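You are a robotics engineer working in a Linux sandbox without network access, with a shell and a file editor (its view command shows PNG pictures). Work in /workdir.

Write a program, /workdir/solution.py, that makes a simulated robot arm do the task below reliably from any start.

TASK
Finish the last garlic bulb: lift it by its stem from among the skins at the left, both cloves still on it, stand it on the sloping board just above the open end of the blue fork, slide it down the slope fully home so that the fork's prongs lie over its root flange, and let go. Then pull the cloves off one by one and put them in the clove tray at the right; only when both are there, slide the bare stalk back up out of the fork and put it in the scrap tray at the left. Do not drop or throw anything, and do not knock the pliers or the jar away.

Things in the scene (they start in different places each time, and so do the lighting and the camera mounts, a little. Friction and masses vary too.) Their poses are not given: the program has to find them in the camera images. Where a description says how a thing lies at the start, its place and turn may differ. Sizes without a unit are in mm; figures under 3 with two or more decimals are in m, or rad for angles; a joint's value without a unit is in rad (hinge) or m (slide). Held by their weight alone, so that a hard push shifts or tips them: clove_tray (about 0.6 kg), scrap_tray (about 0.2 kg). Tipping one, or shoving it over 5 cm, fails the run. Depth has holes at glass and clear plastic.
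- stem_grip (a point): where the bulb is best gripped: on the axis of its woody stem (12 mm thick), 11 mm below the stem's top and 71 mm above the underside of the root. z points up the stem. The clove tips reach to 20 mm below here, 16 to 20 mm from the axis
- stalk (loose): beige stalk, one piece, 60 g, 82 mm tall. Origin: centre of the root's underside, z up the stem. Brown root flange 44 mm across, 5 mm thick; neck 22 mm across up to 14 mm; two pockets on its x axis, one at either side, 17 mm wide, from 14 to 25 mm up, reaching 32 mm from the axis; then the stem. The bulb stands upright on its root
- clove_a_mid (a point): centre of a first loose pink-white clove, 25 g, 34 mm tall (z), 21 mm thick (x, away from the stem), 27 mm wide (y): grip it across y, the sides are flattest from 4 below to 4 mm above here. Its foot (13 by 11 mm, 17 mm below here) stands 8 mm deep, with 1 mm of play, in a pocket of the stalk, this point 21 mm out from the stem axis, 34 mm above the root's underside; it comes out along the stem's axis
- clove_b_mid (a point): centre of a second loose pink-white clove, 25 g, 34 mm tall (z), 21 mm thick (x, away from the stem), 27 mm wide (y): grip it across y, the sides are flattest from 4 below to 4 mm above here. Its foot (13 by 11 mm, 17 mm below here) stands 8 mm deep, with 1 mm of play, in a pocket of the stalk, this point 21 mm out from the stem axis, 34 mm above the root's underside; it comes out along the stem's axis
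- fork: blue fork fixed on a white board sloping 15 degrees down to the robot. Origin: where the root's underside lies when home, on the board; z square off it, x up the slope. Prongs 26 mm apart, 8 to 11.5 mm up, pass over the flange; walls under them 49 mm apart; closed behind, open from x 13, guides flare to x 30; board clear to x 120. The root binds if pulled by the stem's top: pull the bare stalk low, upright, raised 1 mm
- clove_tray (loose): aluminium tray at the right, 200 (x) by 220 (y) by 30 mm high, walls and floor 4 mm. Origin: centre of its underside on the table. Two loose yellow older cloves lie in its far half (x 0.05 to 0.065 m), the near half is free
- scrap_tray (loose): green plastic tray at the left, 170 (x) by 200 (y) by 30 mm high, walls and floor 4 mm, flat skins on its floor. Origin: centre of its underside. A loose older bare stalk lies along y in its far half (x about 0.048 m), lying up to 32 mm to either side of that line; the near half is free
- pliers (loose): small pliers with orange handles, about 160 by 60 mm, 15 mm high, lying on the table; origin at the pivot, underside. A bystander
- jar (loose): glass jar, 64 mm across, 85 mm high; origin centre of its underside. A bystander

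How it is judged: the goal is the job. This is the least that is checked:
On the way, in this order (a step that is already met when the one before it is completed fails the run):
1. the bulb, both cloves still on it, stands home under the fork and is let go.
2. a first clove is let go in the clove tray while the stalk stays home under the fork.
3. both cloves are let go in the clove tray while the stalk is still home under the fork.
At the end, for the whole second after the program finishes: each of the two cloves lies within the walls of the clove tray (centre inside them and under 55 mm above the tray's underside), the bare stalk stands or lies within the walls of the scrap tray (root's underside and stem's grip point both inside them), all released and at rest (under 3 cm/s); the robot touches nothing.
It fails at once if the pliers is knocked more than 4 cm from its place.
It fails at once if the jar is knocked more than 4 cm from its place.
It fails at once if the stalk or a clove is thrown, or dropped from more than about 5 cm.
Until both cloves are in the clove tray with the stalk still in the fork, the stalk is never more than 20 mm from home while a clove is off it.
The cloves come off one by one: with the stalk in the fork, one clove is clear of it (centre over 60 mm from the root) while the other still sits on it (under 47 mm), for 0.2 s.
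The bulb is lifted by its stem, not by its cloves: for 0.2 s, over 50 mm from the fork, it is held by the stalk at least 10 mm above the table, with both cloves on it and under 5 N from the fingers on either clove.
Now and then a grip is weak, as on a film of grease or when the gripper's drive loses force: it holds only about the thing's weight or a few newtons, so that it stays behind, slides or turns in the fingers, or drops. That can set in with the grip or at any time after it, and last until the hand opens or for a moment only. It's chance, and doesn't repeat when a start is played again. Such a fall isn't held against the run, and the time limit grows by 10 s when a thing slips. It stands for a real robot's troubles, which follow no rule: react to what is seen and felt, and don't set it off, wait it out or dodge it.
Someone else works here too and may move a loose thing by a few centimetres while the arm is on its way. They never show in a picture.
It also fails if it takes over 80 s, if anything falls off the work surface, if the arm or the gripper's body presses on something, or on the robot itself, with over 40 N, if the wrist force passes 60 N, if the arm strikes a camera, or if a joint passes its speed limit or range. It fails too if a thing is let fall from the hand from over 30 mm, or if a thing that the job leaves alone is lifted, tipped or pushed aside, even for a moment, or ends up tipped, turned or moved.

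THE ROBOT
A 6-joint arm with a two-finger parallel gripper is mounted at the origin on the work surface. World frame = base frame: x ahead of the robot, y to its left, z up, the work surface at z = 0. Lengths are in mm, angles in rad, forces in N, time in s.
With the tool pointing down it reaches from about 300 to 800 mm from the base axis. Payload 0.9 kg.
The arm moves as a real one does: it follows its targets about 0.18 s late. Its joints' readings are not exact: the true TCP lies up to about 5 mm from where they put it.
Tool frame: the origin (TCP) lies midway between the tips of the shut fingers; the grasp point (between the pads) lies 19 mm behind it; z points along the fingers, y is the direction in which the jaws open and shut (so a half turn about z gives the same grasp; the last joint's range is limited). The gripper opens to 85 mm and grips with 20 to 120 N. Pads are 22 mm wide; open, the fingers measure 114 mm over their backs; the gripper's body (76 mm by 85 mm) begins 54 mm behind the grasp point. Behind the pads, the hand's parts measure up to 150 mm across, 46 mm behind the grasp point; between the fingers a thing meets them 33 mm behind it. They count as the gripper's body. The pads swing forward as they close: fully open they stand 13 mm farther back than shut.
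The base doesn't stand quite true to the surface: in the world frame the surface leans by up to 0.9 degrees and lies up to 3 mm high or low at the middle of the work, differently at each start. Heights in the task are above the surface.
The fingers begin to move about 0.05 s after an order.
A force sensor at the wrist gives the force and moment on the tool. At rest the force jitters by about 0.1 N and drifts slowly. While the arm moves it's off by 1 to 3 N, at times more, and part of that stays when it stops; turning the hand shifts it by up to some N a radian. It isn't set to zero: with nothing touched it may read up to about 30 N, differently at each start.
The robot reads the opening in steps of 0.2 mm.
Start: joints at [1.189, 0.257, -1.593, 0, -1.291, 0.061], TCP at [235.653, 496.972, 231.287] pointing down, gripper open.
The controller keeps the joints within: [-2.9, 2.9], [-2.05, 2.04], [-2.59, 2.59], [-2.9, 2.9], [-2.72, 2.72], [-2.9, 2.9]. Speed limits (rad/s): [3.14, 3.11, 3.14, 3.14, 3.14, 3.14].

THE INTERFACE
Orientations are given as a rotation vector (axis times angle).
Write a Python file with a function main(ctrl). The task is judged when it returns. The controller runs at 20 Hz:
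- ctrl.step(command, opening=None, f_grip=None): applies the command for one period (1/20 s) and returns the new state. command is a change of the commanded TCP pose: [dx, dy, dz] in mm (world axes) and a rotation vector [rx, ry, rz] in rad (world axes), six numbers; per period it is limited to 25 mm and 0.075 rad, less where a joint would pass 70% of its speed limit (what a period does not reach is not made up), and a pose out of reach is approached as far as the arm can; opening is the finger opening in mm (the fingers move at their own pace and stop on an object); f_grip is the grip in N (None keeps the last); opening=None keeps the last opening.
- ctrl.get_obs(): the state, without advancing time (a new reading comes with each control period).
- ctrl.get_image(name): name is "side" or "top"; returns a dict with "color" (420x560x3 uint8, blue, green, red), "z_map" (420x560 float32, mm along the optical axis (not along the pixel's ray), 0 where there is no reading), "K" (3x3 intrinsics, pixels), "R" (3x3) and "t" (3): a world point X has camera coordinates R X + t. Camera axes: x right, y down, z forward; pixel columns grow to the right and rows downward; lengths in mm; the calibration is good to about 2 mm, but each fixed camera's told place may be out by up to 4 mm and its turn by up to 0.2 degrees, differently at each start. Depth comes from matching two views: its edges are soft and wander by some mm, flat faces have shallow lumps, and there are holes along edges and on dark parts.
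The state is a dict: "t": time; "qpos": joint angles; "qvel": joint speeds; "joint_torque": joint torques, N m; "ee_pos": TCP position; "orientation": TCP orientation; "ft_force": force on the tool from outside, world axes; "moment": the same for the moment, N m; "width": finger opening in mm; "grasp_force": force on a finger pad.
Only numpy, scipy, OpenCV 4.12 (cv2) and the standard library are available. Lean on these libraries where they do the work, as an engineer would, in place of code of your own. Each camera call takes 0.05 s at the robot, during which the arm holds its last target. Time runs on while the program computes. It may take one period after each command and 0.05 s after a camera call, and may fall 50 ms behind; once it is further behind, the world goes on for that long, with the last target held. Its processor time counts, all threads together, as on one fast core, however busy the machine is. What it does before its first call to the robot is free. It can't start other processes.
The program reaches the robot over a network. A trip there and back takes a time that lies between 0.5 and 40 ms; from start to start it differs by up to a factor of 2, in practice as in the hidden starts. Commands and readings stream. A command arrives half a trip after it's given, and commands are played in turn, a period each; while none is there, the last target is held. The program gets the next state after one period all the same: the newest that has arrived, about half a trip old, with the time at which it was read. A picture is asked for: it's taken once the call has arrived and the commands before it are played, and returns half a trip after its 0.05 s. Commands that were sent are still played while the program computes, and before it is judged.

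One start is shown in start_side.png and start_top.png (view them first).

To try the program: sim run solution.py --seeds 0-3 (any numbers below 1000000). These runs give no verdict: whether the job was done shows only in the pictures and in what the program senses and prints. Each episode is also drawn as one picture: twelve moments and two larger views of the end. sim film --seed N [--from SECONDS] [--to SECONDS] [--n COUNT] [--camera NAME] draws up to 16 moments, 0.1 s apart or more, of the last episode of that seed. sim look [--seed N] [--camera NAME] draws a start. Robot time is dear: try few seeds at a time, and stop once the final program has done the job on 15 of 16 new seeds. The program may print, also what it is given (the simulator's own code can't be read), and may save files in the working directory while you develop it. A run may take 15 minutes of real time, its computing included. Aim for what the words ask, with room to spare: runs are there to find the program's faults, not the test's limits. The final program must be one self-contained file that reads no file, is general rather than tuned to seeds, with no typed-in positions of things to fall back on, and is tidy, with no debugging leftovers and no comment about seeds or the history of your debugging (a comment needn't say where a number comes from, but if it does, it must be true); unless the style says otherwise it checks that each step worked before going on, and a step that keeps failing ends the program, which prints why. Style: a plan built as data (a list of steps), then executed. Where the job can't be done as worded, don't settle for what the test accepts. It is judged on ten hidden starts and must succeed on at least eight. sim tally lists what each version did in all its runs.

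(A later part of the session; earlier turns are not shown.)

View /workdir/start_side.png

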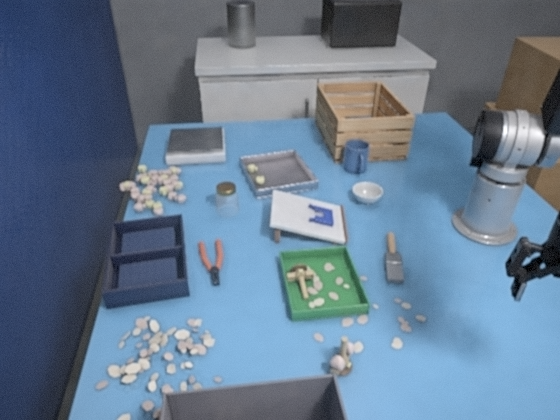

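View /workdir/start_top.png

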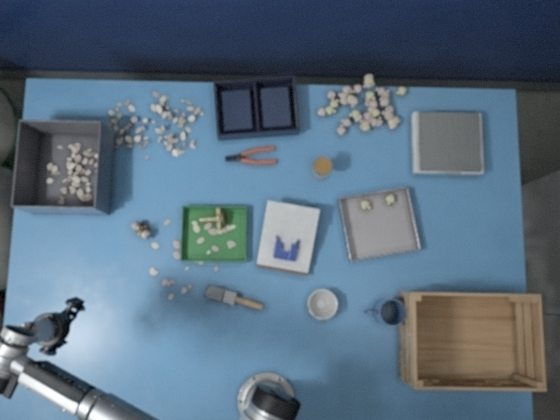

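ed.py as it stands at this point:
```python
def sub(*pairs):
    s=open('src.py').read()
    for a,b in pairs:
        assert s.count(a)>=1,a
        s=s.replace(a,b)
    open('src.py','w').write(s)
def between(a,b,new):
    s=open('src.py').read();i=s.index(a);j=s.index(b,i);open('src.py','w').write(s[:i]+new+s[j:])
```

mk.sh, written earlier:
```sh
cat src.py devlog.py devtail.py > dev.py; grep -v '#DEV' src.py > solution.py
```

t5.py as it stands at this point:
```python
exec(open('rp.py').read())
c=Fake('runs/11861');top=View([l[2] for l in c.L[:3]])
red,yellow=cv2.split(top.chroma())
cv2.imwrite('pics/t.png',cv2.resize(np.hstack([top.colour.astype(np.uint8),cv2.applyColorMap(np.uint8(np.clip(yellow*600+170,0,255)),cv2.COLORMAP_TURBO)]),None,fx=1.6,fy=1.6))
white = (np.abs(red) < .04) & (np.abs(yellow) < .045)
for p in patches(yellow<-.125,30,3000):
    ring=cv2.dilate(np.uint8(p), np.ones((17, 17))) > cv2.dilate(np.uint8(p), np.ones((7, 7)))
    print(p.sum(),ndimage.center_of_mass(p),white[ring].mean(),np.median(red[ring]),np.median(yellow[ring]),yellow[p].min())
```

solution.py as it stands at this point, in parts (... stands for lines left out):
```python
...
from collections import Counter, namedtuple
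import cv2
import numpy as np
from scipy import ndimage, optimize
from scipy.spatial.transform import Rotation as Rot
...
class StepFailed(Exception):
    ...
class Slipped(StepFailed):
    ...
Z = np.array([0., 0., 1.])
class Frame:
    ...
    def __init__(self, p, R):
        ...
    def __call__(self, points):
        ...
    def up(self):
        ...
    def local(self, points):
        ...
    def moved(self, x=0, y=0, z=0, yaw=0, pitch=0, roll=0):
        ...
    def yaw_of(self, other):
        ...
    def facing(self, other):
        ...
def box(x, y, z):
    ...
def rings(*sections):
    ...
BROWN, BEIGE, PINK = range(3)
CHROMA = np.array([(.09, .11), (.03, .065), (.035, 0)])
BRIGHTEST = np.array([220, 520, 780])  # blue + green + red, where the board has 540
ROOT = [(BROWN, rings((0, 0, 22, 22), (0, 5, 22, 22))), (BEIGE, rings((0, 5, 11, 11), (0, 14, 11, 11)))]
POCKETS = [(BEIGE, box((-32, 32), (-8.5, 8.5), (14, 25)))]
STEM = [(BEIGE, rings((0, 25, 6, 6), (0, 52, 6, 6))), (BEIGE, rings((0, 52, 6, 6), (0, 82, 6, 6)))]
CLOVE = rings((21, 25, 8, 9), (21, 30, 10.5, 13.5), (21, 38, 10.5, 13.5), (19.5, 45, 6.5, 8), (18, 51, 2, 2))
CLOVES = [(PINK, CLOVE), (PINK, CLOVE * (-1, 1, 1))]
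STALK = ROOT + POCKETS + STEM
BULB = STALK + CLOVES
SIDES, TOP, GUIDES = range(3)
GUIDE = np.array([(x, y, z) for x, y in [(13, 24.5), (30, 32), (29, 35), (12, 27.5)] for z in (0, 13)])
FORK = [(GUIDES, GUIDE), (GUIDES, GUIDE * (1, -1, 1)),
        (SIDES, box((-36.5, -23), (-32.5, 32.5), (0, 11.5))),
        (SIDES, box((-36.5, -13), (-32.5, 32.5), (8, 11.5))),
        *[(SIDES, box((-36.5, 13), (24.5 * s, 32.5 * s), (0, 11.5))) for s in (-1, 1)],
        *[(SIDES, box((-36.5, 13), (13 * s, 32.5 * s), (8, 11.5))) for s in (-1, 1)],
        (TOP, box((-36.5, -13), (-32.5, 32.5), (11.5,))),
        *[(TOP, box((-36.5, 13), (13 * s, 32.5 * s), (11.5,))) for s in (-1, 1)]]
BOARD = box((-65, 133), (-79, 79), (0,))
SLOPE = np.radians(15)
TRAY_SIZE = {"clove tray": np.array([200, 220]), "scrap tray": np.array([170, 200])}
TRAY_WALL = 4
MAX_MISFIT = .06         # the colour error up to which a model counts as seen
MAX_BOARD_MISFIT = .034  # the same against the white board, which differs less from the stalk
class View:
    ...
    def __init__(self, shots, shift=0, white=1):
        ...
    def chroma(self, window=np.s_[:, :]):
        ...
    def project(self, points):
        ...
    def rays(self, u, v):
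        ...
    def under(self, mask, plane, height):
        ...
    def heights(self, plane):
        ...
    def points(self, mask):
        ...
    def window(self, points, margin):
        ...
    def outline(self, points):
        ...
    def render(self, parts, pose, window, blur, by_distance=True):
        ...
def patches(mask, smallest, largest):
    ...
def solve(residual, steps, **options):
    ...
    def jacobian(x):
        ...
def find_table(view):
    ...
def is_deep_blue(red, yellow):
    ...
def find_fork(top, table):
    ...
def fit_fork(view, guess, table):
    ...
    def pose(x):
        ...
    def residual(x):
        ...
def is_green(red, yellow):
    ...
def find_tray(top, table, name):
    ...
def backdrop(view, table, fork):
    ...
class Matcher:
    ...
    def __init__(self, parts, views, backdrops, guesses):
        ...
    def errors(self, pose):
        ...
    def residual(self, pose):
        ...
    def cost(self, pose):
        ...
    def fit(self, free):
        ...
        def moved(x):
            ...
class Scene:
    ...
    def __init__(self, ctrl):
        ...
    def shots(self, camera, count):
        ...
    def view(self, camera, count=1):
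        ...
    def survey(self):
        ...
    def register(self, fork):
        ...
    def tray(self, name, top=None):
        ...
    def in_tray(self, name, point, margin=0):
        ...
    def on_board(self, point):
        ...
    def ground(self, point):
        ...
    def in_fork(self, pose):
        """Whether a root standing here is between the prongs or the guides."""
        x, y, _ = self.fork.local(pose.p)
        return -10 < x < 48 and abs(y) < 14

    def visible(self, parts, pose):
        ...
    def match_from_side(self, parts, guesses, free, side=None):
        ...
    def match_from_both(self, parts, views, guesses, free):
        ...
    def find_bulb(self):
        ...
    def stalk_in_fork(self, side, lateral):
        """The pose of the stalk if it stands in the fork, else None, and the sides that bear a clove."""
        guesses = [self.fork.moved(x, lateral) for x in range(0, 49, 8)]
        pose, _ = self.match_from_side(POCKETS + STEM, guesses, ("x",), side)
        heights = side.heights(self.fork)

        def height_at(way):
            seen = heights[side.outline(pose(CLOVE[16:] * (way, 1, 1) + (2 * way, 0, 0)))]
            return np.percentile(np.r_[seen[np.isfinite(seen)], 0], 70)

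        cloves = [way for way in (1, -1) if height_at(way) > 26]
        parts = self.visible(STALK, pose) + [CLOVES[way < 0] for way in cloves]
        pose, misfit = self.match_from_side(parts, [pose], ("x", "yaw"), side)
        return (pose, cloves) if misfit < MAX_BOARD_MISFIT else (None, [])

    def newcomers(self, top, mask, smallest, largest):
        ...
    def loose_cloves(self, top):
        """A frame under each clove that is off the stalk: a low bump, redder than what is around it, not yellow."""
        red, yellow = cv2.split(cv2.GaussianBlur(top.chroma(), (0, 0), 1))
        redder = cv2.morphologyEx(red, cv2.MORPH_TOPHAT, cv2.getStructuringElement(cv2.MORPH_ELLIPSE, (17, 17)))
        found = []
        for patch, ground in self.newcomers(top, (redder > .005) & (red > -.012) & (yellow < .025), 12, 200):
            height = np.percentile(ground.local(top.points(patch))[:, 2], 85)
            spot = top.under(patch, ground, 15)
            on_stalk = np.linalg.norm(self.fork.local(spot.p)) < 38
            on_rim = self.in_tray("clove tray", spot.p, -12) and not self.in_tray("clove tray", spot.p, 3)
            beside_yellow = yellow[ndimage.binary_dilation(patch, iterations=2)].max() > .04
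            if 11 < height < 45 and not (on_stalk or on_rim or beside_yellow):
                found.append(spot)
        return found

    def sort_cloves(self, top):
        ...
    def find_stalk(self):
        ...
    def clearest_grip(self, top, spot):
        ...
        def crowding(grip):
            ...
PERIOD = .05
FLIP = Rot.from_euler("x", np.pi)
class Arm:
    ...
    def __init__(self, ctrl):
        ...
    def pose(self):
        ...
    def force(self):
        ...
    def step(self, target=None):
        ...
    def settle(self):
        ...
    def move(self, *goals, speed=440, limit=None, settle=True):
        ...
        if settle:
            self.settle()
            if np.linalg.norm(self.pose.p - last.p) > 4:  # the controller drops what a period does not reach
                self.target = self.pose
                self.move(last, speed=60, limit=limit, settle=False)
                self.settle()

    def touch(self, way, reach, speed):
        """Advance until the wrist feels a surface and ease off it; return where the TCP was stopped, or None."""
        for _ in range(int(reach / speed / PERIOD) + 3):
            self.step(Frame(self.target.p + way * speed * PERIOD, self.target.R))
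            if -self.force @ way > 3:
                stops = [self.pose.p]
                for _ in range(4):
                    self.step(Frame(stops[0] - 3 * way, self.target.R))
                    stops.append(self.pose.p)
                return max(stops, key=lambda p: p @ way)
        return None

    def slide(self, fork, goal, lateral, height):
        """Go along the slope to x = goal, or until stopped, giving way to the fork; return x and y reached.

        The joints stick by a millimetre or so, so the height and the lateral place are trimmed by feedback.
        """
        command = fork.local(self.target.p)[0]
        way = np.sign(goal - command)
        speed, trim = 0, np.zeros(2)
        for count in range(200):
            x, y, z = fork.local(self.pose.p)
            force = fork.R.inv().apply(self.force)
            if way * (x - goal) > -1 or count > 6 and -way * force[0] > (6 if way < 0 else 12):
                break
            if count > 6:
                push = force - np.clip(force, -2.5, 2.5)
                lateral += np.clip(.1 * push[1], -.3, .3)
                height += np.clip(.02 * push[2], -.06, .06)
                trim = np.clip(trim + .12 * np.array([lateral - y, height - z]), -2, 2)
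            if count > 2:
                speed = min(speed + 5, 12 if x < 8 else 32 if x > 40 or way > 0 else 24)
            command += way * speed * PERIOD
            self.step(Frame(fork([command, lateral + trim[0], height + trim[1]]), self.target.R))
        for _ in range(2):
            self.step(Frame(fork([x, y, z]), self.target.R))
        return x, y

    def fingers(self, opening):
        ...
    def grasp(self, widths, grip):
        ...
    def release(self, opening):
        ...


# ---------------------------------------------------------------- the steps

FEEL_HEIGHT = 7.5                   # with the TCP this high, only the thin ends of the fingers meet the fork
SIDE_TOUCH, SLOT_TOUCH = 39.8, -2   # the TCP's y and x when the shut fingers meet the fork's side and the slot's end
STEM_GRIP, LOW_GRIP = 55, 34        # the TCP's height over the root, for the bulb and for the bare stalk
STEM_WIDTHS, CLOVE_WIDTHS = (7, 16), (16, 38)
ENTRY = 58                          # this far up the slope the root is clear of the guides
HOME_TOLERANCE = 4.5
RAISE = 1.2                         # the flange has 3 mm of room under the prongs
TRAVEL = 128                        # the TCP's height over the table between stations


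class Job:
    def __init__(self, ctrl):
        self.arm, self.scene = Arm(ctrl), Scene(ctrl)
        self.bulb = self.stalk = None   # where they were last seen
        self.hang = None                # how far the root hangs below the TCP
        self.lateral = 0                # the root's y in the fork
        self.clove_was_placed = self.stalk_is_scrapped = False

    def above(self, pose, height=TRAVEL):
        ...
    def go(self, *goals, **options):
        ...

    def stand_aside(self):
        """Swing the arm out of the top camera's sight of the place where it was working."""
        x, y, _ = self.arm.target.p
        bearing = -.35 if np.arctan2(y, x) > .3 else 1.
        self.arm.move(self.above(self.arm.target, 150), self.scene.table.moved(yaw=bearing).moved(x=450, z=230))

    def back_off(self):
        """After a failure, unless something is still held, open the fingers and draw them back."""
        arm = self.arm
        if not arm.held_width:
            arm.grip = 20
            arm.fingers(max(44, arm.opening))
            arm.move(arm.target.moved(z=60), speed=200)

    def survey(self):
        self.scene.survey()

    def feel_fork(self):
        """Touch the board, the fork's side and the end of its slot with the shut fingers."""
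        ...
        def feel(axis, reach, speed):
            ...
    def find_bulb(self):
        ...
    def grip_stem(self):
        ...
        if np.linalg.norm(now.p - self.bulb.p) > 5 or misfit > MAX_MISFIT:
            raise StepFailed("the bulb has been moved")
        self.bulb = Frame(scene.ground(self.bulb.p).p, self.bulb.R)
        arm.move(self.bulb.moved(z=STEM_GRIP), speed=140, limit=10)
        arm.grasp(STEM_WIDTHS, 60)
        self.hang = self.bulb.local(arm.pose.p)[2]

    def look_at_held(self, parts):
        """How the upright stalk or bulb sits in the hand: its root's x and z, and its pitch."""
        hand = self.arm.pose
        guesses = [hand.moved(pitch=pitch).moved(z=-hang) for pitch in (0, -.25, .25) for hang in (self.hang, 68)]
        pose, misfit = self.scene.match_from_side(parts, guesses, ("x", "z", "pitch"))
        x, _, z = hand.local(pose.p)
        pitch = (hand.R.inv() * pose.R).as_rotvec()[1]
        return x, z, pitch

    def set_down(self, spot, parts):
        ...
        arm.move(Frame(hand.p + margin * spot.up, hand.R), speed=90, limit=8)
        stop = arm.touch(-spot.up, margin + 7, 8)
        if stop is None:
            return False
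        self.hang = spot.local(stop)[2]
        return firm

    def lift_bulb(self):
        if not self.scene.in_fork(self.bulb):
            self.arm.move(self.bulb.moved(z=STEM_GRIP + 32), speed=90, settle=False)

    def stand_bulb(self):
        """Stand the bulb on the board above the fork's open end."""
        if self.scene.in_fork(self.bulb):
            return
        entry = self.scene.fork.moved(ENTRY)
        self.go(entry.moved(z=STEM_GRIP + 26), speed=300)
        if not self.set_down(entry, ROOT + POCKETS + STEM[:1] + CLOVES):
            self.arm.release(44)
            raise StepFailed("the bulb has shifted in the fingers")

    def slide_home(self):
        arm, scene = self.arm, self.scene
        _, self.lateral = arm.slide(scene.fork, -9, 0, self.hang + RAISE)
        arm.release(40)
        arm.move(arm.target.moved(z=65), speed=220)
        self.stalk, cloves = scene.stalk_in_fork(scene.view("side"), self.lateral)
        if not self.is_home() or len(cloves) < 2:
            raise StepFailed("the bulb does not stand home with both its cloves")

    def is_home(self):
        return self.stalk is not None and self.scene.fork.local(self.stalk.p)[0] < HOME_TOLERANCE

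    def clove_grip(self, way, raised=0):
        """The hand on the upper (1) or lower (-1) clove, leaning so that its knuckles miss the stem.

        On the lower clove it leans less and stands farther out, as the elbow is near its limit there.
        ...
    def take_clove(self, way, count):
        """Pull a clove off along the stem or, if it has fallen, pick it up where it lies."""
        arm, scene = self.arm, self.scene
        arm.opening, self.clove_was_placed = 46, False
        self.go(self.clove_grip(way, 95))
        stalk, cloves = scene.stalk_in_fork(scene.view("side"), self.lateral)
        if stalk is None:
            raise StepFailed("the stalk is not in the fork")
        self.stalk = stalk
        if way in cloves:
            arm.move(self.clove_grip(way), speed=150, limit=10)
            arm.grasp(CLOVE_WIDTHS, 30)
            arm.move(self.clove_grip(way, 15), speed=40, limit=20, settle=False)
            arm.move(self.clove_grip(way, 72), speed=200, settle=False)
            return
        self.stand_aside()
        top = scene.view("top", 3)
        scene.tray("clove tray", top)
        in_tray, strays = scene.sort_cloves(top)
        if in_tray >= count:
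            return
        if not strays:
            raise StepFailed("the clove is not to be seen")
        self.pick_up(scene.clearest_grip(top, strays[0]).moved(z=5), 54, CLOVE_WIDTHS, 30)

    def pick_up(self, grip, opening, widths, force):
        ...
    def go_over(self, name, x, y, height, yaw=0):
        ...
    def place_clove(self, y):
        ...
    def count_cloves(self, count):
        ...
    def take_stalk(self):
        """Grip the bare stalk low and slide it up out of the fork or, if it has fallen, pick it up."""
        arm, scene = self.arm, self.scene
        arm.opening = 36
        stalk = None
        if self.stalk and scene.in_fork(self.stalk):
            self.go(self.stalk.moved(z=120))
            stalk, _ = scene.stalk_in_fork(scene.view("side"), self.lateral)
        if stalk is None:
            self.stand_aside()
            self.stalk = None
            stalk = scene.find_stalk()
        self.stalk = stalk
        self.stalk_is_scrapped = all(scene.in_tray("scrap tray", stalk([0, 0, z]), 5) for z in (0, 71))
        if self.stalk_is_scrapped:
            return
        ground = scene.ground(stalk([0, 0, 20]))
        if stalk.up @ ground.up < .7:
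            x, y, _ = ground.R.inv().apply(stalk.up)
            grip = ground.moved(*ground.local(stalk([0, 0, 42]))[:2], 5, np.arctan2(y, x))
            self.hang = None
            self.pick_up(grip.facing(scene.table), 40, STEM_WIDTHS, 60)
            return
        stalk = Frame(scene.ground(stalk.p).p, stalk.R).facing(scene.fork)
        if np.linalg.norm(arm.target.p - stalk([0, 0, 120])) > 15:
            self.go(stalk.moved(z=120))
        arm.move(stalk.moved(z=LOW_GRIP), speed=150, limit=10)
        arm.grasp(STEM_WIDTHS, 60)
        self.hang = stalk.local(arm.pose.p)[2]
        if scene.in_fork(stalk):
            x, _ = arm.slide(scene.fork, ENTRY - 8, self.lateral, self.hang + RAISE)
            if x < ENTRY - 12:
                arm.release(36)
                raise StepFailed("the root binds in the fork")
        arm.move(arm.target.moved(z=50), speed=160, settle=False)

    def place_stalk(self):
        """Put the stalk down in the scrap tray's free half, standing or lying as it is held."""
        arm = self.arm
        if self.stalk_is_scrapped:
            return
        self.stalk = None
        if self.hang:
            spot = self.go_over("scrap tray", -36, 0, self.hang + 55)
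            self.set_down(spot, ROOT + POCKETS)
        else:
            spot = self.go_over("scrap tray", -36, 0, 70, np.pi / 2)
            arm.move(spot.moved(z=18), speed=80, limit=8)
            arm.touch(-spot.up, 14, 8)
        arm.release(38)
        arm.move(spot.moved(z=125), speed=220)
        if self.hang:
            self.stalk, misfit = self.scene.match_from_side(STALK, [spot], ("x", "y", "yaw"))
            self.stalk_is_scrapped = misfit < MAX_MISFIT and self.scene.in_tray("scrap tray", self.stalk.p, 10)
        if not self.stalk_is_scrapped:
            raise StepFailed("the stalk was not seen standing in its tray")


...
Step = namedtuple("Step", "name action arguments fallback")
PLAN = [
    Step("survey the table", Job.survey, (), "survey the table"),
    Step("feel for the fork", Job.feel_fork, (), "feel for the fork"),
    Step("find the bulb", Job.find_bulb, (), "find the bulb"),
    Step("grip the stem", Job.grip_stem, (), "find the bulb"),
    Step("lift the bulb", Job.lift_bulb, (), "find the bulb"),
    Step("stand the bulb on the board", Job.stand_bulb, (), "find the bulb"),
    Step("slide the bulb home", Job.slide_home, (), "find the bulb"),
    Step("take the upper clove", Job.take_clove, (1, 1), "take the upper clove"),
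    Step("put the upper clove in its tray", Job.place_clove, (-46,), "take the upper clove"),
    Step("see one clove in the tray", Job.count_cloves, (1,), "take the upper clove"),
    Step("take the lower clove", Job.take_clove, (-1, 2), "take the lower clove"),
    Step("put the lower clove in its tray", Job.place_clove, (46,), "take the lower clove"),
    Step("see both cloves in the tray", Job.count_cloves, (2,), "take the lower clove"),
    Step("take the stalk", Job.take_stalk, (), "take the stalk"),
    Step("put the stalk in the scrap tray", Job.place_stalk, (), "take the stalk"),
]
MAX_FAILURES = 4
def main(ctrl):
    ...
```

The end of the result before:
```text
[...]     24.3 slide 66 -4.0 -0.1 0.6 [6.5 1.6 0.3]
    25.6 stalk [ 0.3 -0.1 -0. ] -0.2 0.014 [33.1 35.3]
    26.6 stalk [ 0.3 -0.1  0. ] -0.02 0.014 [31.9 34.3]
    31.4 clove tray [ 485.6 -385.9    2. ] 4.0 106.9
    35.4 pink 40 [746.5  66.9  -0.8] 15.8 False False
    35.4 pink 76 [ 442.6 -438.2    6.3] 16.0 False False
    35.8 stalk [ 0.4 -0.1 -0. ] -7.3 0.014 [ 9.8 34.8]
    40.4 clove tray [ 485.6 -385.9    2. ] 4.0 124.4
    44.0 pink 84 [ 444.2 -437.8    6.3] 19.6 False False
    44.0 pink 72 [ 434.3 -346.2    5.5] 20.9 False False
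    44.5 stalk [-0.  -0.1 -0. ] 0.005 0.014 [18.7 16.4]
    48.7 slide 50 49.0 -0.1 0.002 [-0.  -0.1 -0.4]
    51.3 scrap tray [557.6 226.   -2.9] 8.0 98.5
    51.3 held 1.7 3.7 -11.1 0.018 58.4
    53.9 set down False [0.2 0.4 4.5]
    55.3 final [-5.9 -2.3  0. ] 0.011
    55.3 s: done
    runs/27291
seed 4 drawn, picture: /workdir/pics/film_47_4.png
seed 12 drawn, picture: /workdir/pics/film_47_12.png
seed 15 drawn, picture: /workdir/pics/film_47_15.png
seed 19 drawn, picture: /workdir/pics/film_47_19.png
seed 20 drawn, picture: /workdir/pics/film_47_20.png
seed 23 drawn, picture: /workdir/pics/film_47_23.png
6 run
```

```bash
cd /workdir; cat > t10.py <<'E'
exec(open('rp.py').read());QUIET=True
T=[]
def crop(v,p,P=None,parts=None,s=30):
    u0,v0=v.project(p).astype(int)-s;f=400//(2*s)
    a=cv2.resize(v.colour[v0:v0+2*s,u0:u0+2*s].clip(0,255).astype(np.uint8),None,fx=f,fy=f,interpolation=cv2.INTER_CUBIC)
    if P:
        for kd,q in parts:cv2.polylines(a,[cv2.convexHull(np.int32((v.project(P(q))-(u0,v0)+.5)*f))],True,(0,0,255))
    T.append(cv2.resize(a,(400,400)))
for d,t in(('23961',50),('27291',51.3),('23492',51.5),('11861',49.6)):
    c,S=load('runs/'+d);v,H=at(c,S,t);crop(v,H([0,0,-25]),H.moved(z=-34),ROOT+POCKETS)
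for d,t in(('11861',29.5),('6039',31.3),('32736',28.6),('23492',31.2)):
    c,S=load('runs/'+d);v,H=at(c,S,t,'top');crop(v,S.fork([0,0,20]),S.fork,POCKETS+CLOVES[1:],20)
for d,t in(('11861',23.7),('6039',25.1),('32736',22.9),('23492',25.2)):
    c,S=load('runs/'+d);v,H=at(c,S,t);crop(v,S.fork([0,0,30]),S.fork,POCKETS+CLOVES+STEM,25)
cv2.imwrite('pics/t.png',np.vstack([np.hstack(T[i:i+4]) for i in range(0,len(T),4)]))
E
python3 t10.py
```

View /workdir/pics/t.png

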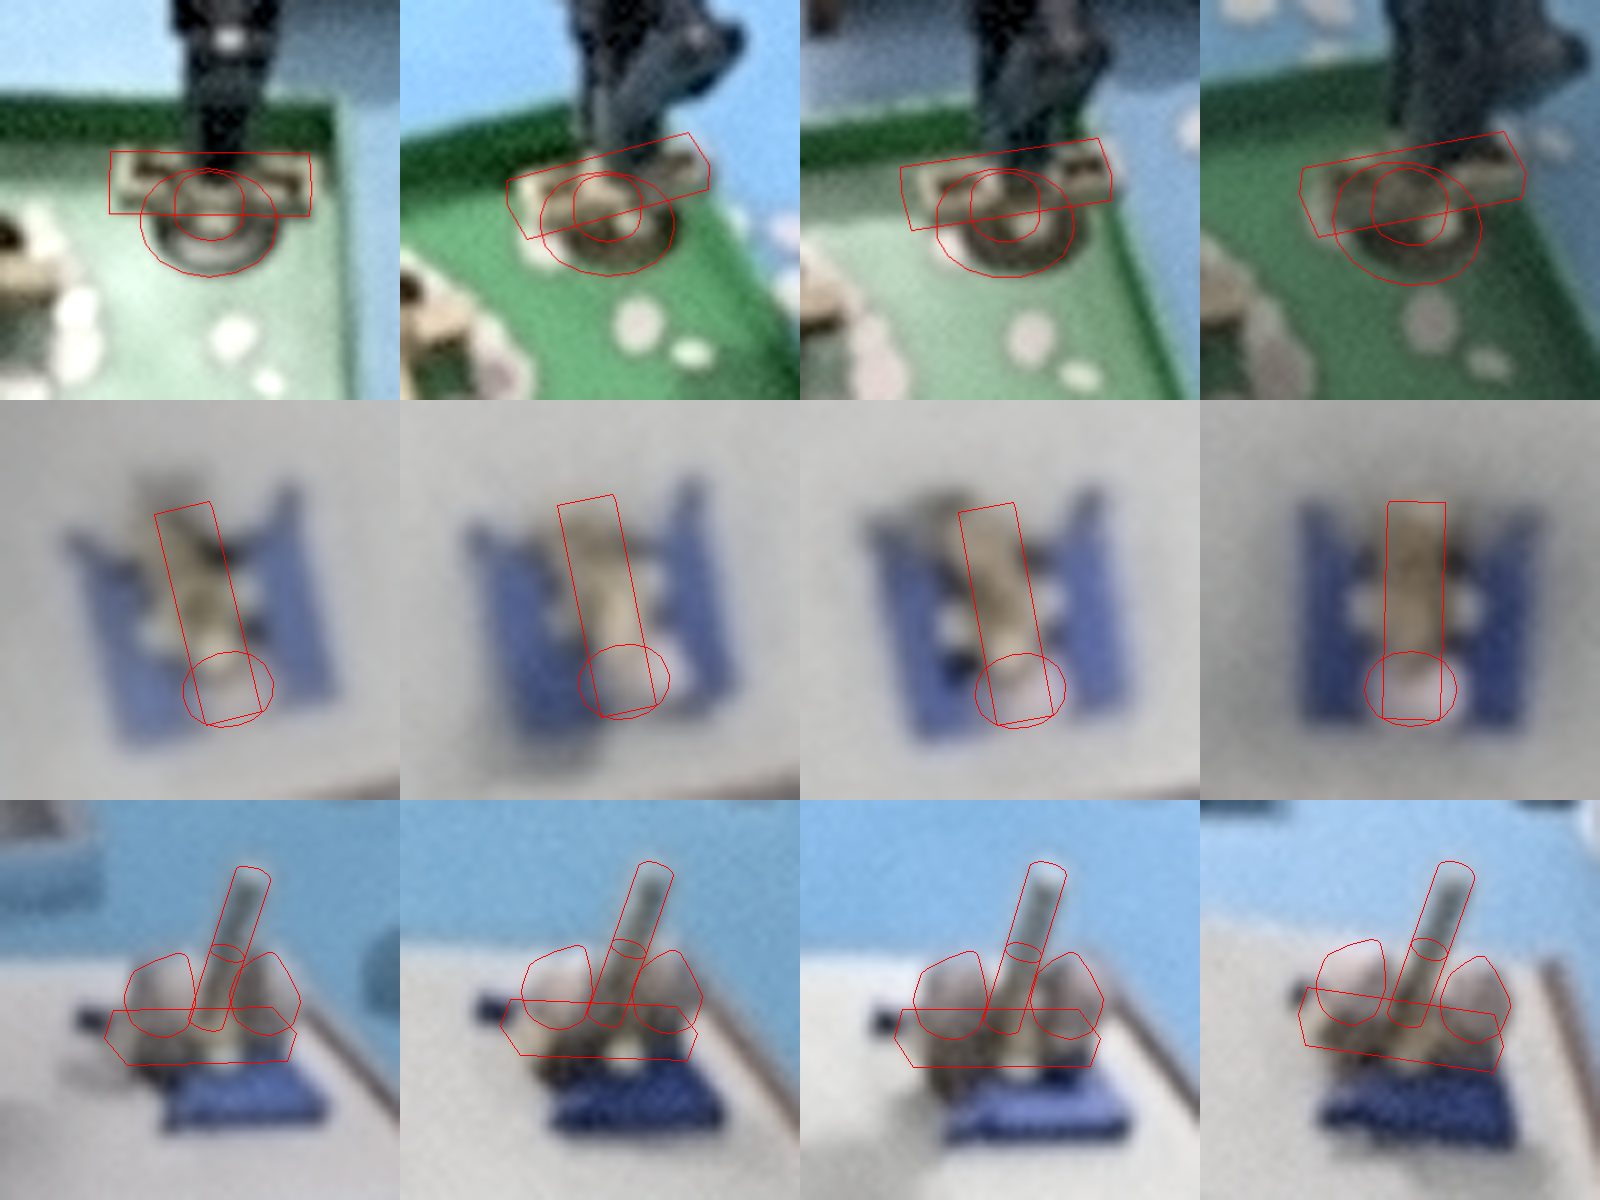

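```bash
cd /workdir; python3 - <<'E'
from ed import *
between("    def touch(","    def slide(",'''    def touch(self, way, reach, speed):
        """Advance until the wrist feels a surface and ease off it; return where the TCP was stopped, or None."""
        pushes = [-self.force @ way]
        count = max(1, round(reach / speed / PERIOD))
        for _ in range(count):
            self.step(Frame(self.target.p + way * reach / count, self.target.R))
            pushes.append(-self.force @ way)
            if pushes[-1] - np.median(pushes[-13:-1]) > 3:  # the sensor drifts, so it is the rise that tells
                stops = [self.pose.p]
                for _ in range(4):
                    self.step(Frame(stops[0] - 3 * way, self.target.R))
                    stops.append(self.pose.p)
                log("touch", np.abs(np.array(pushes[:-3] or [0]) - pushes[0]).max(), pushes[-3:])  #DEV
                return max(stops, key=lambda p: p @ way)
        return None

    def lower(self, spot, height):
        """Lower what is held until it meets a spot, which is due with the TCP at a height over it.

        It may have slid down in the fingers, so all of the way is felt. Return the height at contact, or None.
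        """
        if self.touch(-spot.up, spot.local(self.target.p)[2] - height - 6, 32) is not None:
            self.settle()
        stop = self.touch(-spot.up, spot.local(self.target.p)[2] - height + 8, 9)
        log("lowered", stop is not None and spot.local(stop)[2] - height)  #DEV
        return None if stop is None else spot.local(stop)[2]

''')
between("    def look_at_held","    def slide_home",'''    def lift_bulb(self):
        """Lift the bulb, unless it stands in line with the fork already and only needs turning."""
        if self.scene.in_fork(self.bulb):
            self.arm.move(Frame(self.arm.target.p, self.scene.fork.R))
        else:
            self.arm.move(self.bulb.moved(z=STEM_GRIP + 32), speed=90, settle=False)

    def stand_bulb(self):
        """Stand the bulb on the board above the fork's open end, and check that it still sits square in the hand."""
        arm, scene = self.arm, self.scene
        if scene.in_fork(self.bulb):
            return
        entry = scene.fork.moved(ENTRY)
        self.go(entry.moved(z=STEM_GRIP + 26), speed=300)
        hand = arm.pose
        guesses = [hand.moved(pitch=pitch).moved(z=-self.hang) for pitch in (0, -.2, .2)]
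        seen, _ = scene.match_from_side(ROOT + POCKETS + STEM[:1] + CLOVES, guesses, ("x", "z", "pitch"))
        log("held", hand.local(seen.p), np.degrees((hand.R.inv() * seen.R).as_rotvec()[1]), _)  #DEV
        hang = arm.lower(entry, self.hang)
        if hang is None or hang > self.hang + 8 or (hand.R.inv() * seen.R).magnitude() > .14:
            arm.release(44)
            raise StepFailed("the bulb has shifted in the fingers")
        self.hang = hang

''')
between("        if self.hang:\n            spot = self.go_over","        arm.release(38)",'''        if self.hang:
            spot = self.go_over("scrap tray", -36, 0, self.hang + 48)
            arm.lower(spot, self.hang)
        else:
            spot = self.go_over("scrap tray", -36, 0, 60, np.pi / 2)
            arm.lower(spot, LYING_GRIP)
''')
sub(("STEM_WIDTHS, CLOVE_WIDTHS =","LYING_GRIP = 5                      # the TCP's height over the surface, for a thing that has fallen\nSTEM_WIDTHS, CLOVE_WIDTHS ="),
(".moved(z=5), 54",".moved(z=LYING_GRIP), 54"),("[:2], 5, np.arctan2","[:2], LYING_GRIP, np.arctan2"),
('''        """Whether a root standing here is between the prongs or the guides."""
        x, y, _ = self.fork.local(pose.p)
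        return -10 < x < 48 and abs(y) < 14
''','''        """Whether a root standing here is in the fork, or in line with it just above its open end."""
        x, y, _ = self.fork.local(pose.p)
        return -10 < x < 70 and abs(y) < 14
'''),
("range(0, 49, 8)","range(0, 57, 8)"),
("        command = fork.local(self.target.p)[0]\n","        command, aside, _ = fork.local(self.target.p) - (0, lateral, 0)\n"),
("np.array([lateral - y, height - z])","np.array([lateral + aside - y, height - z])"),
("            command += way * speed * PERIOD\n","            command += way * speed * PERIOD\n            aside -= np.clip(aside, -.7, .7)\n"),
("lateral + trim[0]","lateral + aside + trim[0]"),
("        if scene.in_fork(stalk):\n            x, _","        if scene.in_fork(stalk) and scene.fork.local(stalk.p)[0] < ENTRY - 12:\n            x, _"),
('''            beside_yellow = yellow[ndimage.binary_dilation(patch, iterations=2)].max() > .04
''','''            near = ndimage.binary_dilation(patch, iterations=2)
            too_colourful = yellow[near].max() > .04 or red[near].max() > .05
'''),("beside_yellow","too_colourful"),
("a low bump, redder than what is around it, not yellow.","a pale low bump, redder than what is around it."),
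('''        self.pick_up(scene.clearest_grip(top, strays[0])''','''        stray = min(strays, key=lambda clove: np.linalg.norm(clove.p - self.last_mishap))
        self.pick_up(scene.clearest_grip(top, stray)'''),
("        self.lateral = 0 ","        self.last_mishap = np.zeros(3)  # where the hand was when it last lost something\n        self.lateral = 0 "),
('''    def back_off(self):
        """After a failure, unless something is still held, open the fingers and draw them back."""
        arm = self.arm
        if not arm.held_width:
            arm.grip = 20
            arm.fingers(max(44, arm.opening))
            arm.move(arm.target.moved(z=60), speed=200)
''','''    def back_off(self):
        """After a failure that leaves the hand empty, open the fingers and draw them back."""
        arm = self.arm
        self.last_mishap, arm.grip = arm.pose.p, 20
        arm.fingers(max(44, arm.opening))
        if self.scene.table is None or self.scene.table.local(arm.target.p)[2] < TRAVEL + 10:
            arm.move(arm.target.moved(z=60), speed=200)
'''),("it last lost something","a step last failed"),
("if self.scene.table is None or self.scene.table.local(arm.target.p)[2] < TRAVEL + 10:","if arm.target.p[2] < TRAVEL:"),
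("        arm.move(stalk.moved(z=LOW_GRIP), speed=150, limit=10)\n        arm.grasp(STEM_WIDTHS, 60)\n","        self.stalk = None  # if the grip misses, it has to be searched for\n        arm.move(stalk.moved(z=LOW_GRIP), speed=150, limit=10)\n        arm.grasp(STEM_WIDTHS, 60)\n        self.stalk = stalk\n"),
)
E
sh mk.sh
cat > inj.py <<'E'

_step=Arm.step;_done=set()
def step(self,target=None):
    if self.held_width and J.scene.fork is not None:
        y=J.scene.fork.local(self.pose.p)[1]
        for key,cond in INJ(self,y).items():
            if cond and key not in _done:
                _done.add(key);log("INJECT",key)
                t=target or self.target
                for i in range(2):self.ctrl.step(np.zeros(6),self.held_width+12,20)
    return _step(self,target)
Arm.step=step
E
(cat src.py devlog.py; echo "INJ=lambda a,y:{'clove':a.held_width>20 and y<-25,'stalk':a.held_width<15 and J.clove_was_placed and y>25}"; cat inj.py devtail.py) > dev2.py;  sim run dev2.py --seeds 19,6,7 2>&1 | grep -v "^    [0-9.]* \(release\)"
```

```text
seed 19: stopped at 66.33 s: the force at the wrist passed 60 N (66.33 s, 1.47 s of it while the program computed)
  peaks (forces smoothed over 0.04 s; joint_speed as a share of its limit): {'wrist_N': 65.61, 'joint_speed': 0.56}
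  printed:
    0.0 fork [422.    2.3  32.9] 4.6 36.5 [ 0.8 -9.4 -0.7] 2.9
    4.7 touch 0.6 [-0.1  0.  27.1]
    6.0 touch 0.5 [ 0.1 -0.1  3.4]
    9.8 touch 0.6 [0.3 1.7 3.6]
    10.2 calib [-5.4 -4.9 -0.7] [-7.1  4.4 -0.2] [-6.1  0.2  1.2]
    10.2 clove tray [ 526.6 -290.9   -6.1] 12.0 156.1
    10.2 scrap tray [602.6 233.   -0.7] -8.0 158.2
    10.2 cand [456.  396.2  -2.6] [ 1.5  1.7 -2.1] 129.8 0.025
    13.1 relook [-0.004 -0.025 -0.   ] -0.03 0.023
    14.6 grasp 10.0 58.5 [0.4 0.2 6.4]
    17.7 held [  2.1   0.  -54.4] -0.2 0.015
    19.5 touch 0.3 [ 0.2 -0.  10.3]
    19.5 lowered 0.053
    23.0 slide 69 -5.7 0.095 0.6 [6.5 0.4 2.1]
    24.4 stalk [-1.   0.1 -0. ] -0.6 0.013 [39.6 37.7]
    25.2 stalk [-1.   0.1 -0. ] -0.4 0.013 [38.3 37.9]
    26.8 grasp 25.5 28.9 [-2.2  0.2  8.6]
    28.4 INJECT clove
    28.7 s: could not put the upper clove in its tray: it slipped out of the fingers
    31.3 stalk [-1.2  0.1 -0. ] -0.7 0.01 [15.  36.7]
    33.3 clove tray [ 526.6 -294.9   -6.1] 8.0 158.6
    33.3 pink 38 [363.4 -99.2  -5.7] 19.3 False False
    38.3 grasp 27.3 26.7 [-22.5   3.4  25. ]
    41.1 clove tray [ 526.6 -294.9   -6.1] 12.0 92.4
    44.9 pink 55 [ 482.7 -348.5   -3. ] 13.2 False False
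    45.3 stalk [ 0.001  0.095 -0.   ] -1.7 0.012 [13.3 37.4]
    47.0 grasp 25.3 28.9 [-4.3 -0.4  8.7]
    50.2 clove tray [ 526.6 -290.9   -6.1] 12.0 110.7
    53.8 pink 73 [ 481.9 -348.1   -3. ] 15.2 False False
    53.8 pink 67 [ 471.1 -264.4   -2.3] 20.8 False False
    54.2 stalk [-0.2  0.1 -0. ] 2.7 0.012 [21.6 12.8]
    55.8 grasp 10.4 58.4 [-4.7 -0.  15.3]
    58.4 slide 50 49.3 -0.4 -0.005 [-0.7 -0.1 -0.2]
    59.3 INJECT stalk
    59.6 s: could not put the stalk in the scrap tray: it slipped out of the fingers
    62.6 scrap tray [602.6 233.   -0.7] -8.0 157.9
    62.6 beige 93 [315.9 138.4  -4. ] 0.028 0.024 [-0.4 -0.9 -0.2]
    62.6 beige 27 [ 311.9 -703.7  -11.6] 0.009 0.008 [-0.9  0.3 -0.2]
    62.6 beige 97 [ 236.1 -768.   -12.8] 0.023 0.011 [ 0.7  0.1 -0.7]
    62.6 beige 145 [ 145.  -757.9  -13.5] 0.019 0.01 [-0.9  0.4 -0.2]
seed 6: ran (79.48 s, 1.98 s of it while the program computed)
  peaks (forces smoothed over 0.04 s; joint_speed as a share of its limit): {'wrist_N': 24.26, 'joint_speed': 0.41}
  printed:
    0.0 fork [552.6  13.5  35.5] 10.3 37.2 [4.9 7.6 4.6] 8.8
    5.3 touch 0.8 [-0.4  2.1 18.5]
    6.7 touch 0.8 [0.3 0.2 4.8]
    10.3 touch 0.5 [0.2 2.4 4.1]
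    10.7 calib [-1.8  2.4  0.1] [-4.  -5.8 -5.6] [-3.8 -1.2 -1.9]
    10.7 clove tray [ 566.2 -299.6   -1.6] 0.0 174.5
    10.7 scrap tray [614.2 356.4  -2.4] -4.0 167.4
    10.7 cand [385.7 210.4   7.1] [2.9 0.8 7.3] -1.4 0.02
    13.1 relook [-0.4 -0.5  0. ] 3.1 0.022
    14.7 grasp 10.0 58.5 [-0.   0.2 11.8]
    17.3 held [ -0.2  -0.  -53.7] -2.7 0.019
    19.4 touch 0.3 [0.1 0.2 8.7]
    19.4 lowered -2.9
    22.7 slide 63 -2.1 -0.047 0.6 [ 6.2  0.7 -0.9]
    23.9 stalk [-0.3 -0.  -0. ] -5.9 0.015 [35.3 34. ]
    24.8 stalk [-0.2 -0.   0. ] -9.3 0.014 [35.4 34.7]
    26.4 grasp 25.3 29.4 [-0.3  0.4  1.5]
    27.9 INJECT clove
    28.3 s: could not put the upper clove in its tray: it slipped out of the fingers
    29.9 stalk [-1.1 -0.   0. ] -10.5 0.015 [19.2 35.9]
    32.0 clove tray [ 566.2 -299.6   -1.6] 0.0 175.5
    32.0 pink 37 [ 379.3 -179.6    0.1] 13.8 False False
    37.4 grasp 26.1 28.7 [ 0.6  2.5 12.1]
    40.2 clove tray [ 566.2 -299.6   -1.6] 0.0 97.8
    44.1 pink 84 [ 523.7 -345.9    2.8] 14.9 False False
    44.6 stalk [-1.3 -0.   0. ] -9.2 0.014 [15.4 37.3]
    46.4 grasp 25.3 29.2 [-2.4 -0.3  3.5]
    49.4 clove tray [ 562.2 -295.6   -1.5] 0.0 108.3
    53.1 pink 59 [ 526.9 -345.7    2.8] 13.2 False False
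    53.1 pink 62 [ 522.9 -257.1    2.8] 26.3 False False
    53.6 stalk [-0.7 -0.   0. ] -2.1 0.016 [18.6 15. ]
    55.2 grasp 10.4 58.3 [-1.4  0.1  2.1]
    57.9 slide 51 49.2 -0.05 0.014 [-0.4  0.4 -0.3]
    58.9 INJECT stalk
    59.1 s: could not put the stalk in the scrap tray: it slipped out of the fingers
    61.5 scrap tray [614.2 356.4  -2.4] -4.0 167.2
    61.5 beige 63 [486.9 129.5  -1.1] 0.027 0.019 [ 0.5  0.9 -0.1]
    61.5 beige 41 [ 316.7 -516.3    0.9] 0.02 0.026 [-0.9  0.3 -0.2]
    61.5 beige 21 [ 314.4 -546.8    0.9] 0.021 0.021 [-0.9  0.4 -0.2]
    66.5 grasp 9.6 58.5 [0.4 0.4 2.7]
    69.2 scrap tray [614.2 356.4  -2.4] -4.0 109.1
    72.1 touch 0.5 [0.4 1.8 5.1]
    72.1 lowered 0.3
    73.6 s: could not put the stalk in the scrap tray: the stalk was not seen standing in its tray
    77.1 scrap tray [614.2 356.4  -2.4] -4.0 157.7
    77.1 beige 224 [577.5 335.7   1.9] 0.037 0.015 [ 0.1  1.  -0.2]
    77.1 beige 56 [ 317.5 -507.3    0.9] 0.024 0.029 [-0.9  0.4 -0.2]
    77.1 beige 15 [ 322.8 -760.5    1. ] 0.024 0.031 [-0.9  0.4 -0.2]
    77.1 beige 48 [ 308.9 -660.3    1. ] 0.038 0.027 [-0.9  0.3 -0.2]
    77.1 s: done
    runs/32855
seed 7: ran (57.84 s, 0.33 s of it while the program computed)
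  peaks (forces smoothed over 0.04 s; joint_speed as a share of its limit): {'wrist_N': 19.6, 'joint_speed': 0.49}
  printed:
    0.0 fork [551.   34.4  35.6] 2.8 35.2 [4.2 4.3 3. ] 1.7
    5.2 touch 0.8 [0.4 0.5 5.9]
    6.5 touch 0.5 [0.4 0.3 6.3]
    10.2 touch 0.6 [1.6 2.6 4.4]
    10.6 calib [-1.5  1.8 -0.8] [-4.6 -2.6 -4.9] [-3.7 -0.3 -1.9]
    10.6 clove tray [ 622.4 -236.2   -2.8] 12.0 167.5
    10.6 scrap tray [538.4 347.7   3.1] -4.0 161.2
    10.6 s: could not find the bulb: no upright bulb with both its cloves is to be seen
    14.3 cand [482.8 179.7   2.3] [-0.9  1.3  1.7] 137.8 0.024
    17.0 relook [ 1.8 -0.8  0. ] -6.1 0.022
    18.6 grasp 10.0 58.5 [-0.4  0.8  8. ]
    20.9 held [-12.6   0.  -59.6] 9.8 0.019
    22.0 touch 0.3 [-0.5  2.4  2.6]
    22.0 lowered 5.4
    22.4 s: could not stand the bulb on the board: the bulb has shifted in the fingers
    25.5 cand [550.3  37.   35.1] [ 3.   1.3 -0. ] 7.3 0.018
    27.8 relook [0.5 0.4 0. ] 0.2 0.018
    29.3 grasp 10.0 58.5 [-2.   1.   6.6]
    30.5 slide 12 -0.7 0.1 -0.4 [ 6.1  1.  -7.2]
    31.7 stalk [0.5 0.1 0. ] 1.0 0.015 [40.  16.2]
    31.7 s: could not slide the bulb home: the bulb does not stand home with both its cloves
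    33.8 cand [550.3  37.8  35.1] [ 3.4  0.9 -0. ] 3.4 0.017
    36.1 relook [0.6 0.5 0. ] 2.2 0.017
    37.6 grasp 10.0 58.5 [-2.   0.   5.2]
    38.7 slide 14 -0.8 0.1 -0.4 [ 6.8  1.8 -6.5]
    39.9 stalk [0.6 0.1 0. ] 0.0 0.015 [36.8 18.6]
    39.9 s: could not slide the bulb home: the bulb does not stand home with both its cloves
    42.1 cand [550.1  37.5  35. ] [3.4 0.6 0. ] 2.1 0.017
    44.4 relook [ 0.5  0.3 -0. ] -0.4 0.017
    46.0 grasp 10.0 58.5 [-2.4  0.8  6.5]
    47.0 slide 13 -0.6 0.3 -0.7 [ 6.1  0.9 -5.7]
    48.2 stalk [ 0.8  0.3 -0. ] 0.0 0.016 [38.7 11.6]
    48.2 s: could not slide the bulb home: the bulb does not stand home with both its cloves
    50.4 cand [550.   37.8  35. ] [3.2 0.9 0. ] 4.3 0.018
    52.6 relook [ 0.3 -0.1  0. ] 0.9 0.017
    54.2 grasp 10.0 58.5 [-1.5  0.2  5.6]
    55.3 slide 13 -0.5 0.2 -0.7 [ 6.2  1.7 -4.9]
    56.5 stalk [ 0.5  0.2 -0. ] -1.4 0.015 [36.3 17.7]
    56.5 s: could not slide the bulb home: the bulb does not stand home with both its cloves
    Giving up: 'slide the bulb home' keeps failing.
    runs/15018
seed 6 drawn, picture: /workdir/pics/film_50_6.png
seed 7 drawn, picture: /workdir/pics/film_50_7.png
seed 19 drawn, picture: /workdir/pics/film_50_19.png
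3 run
```

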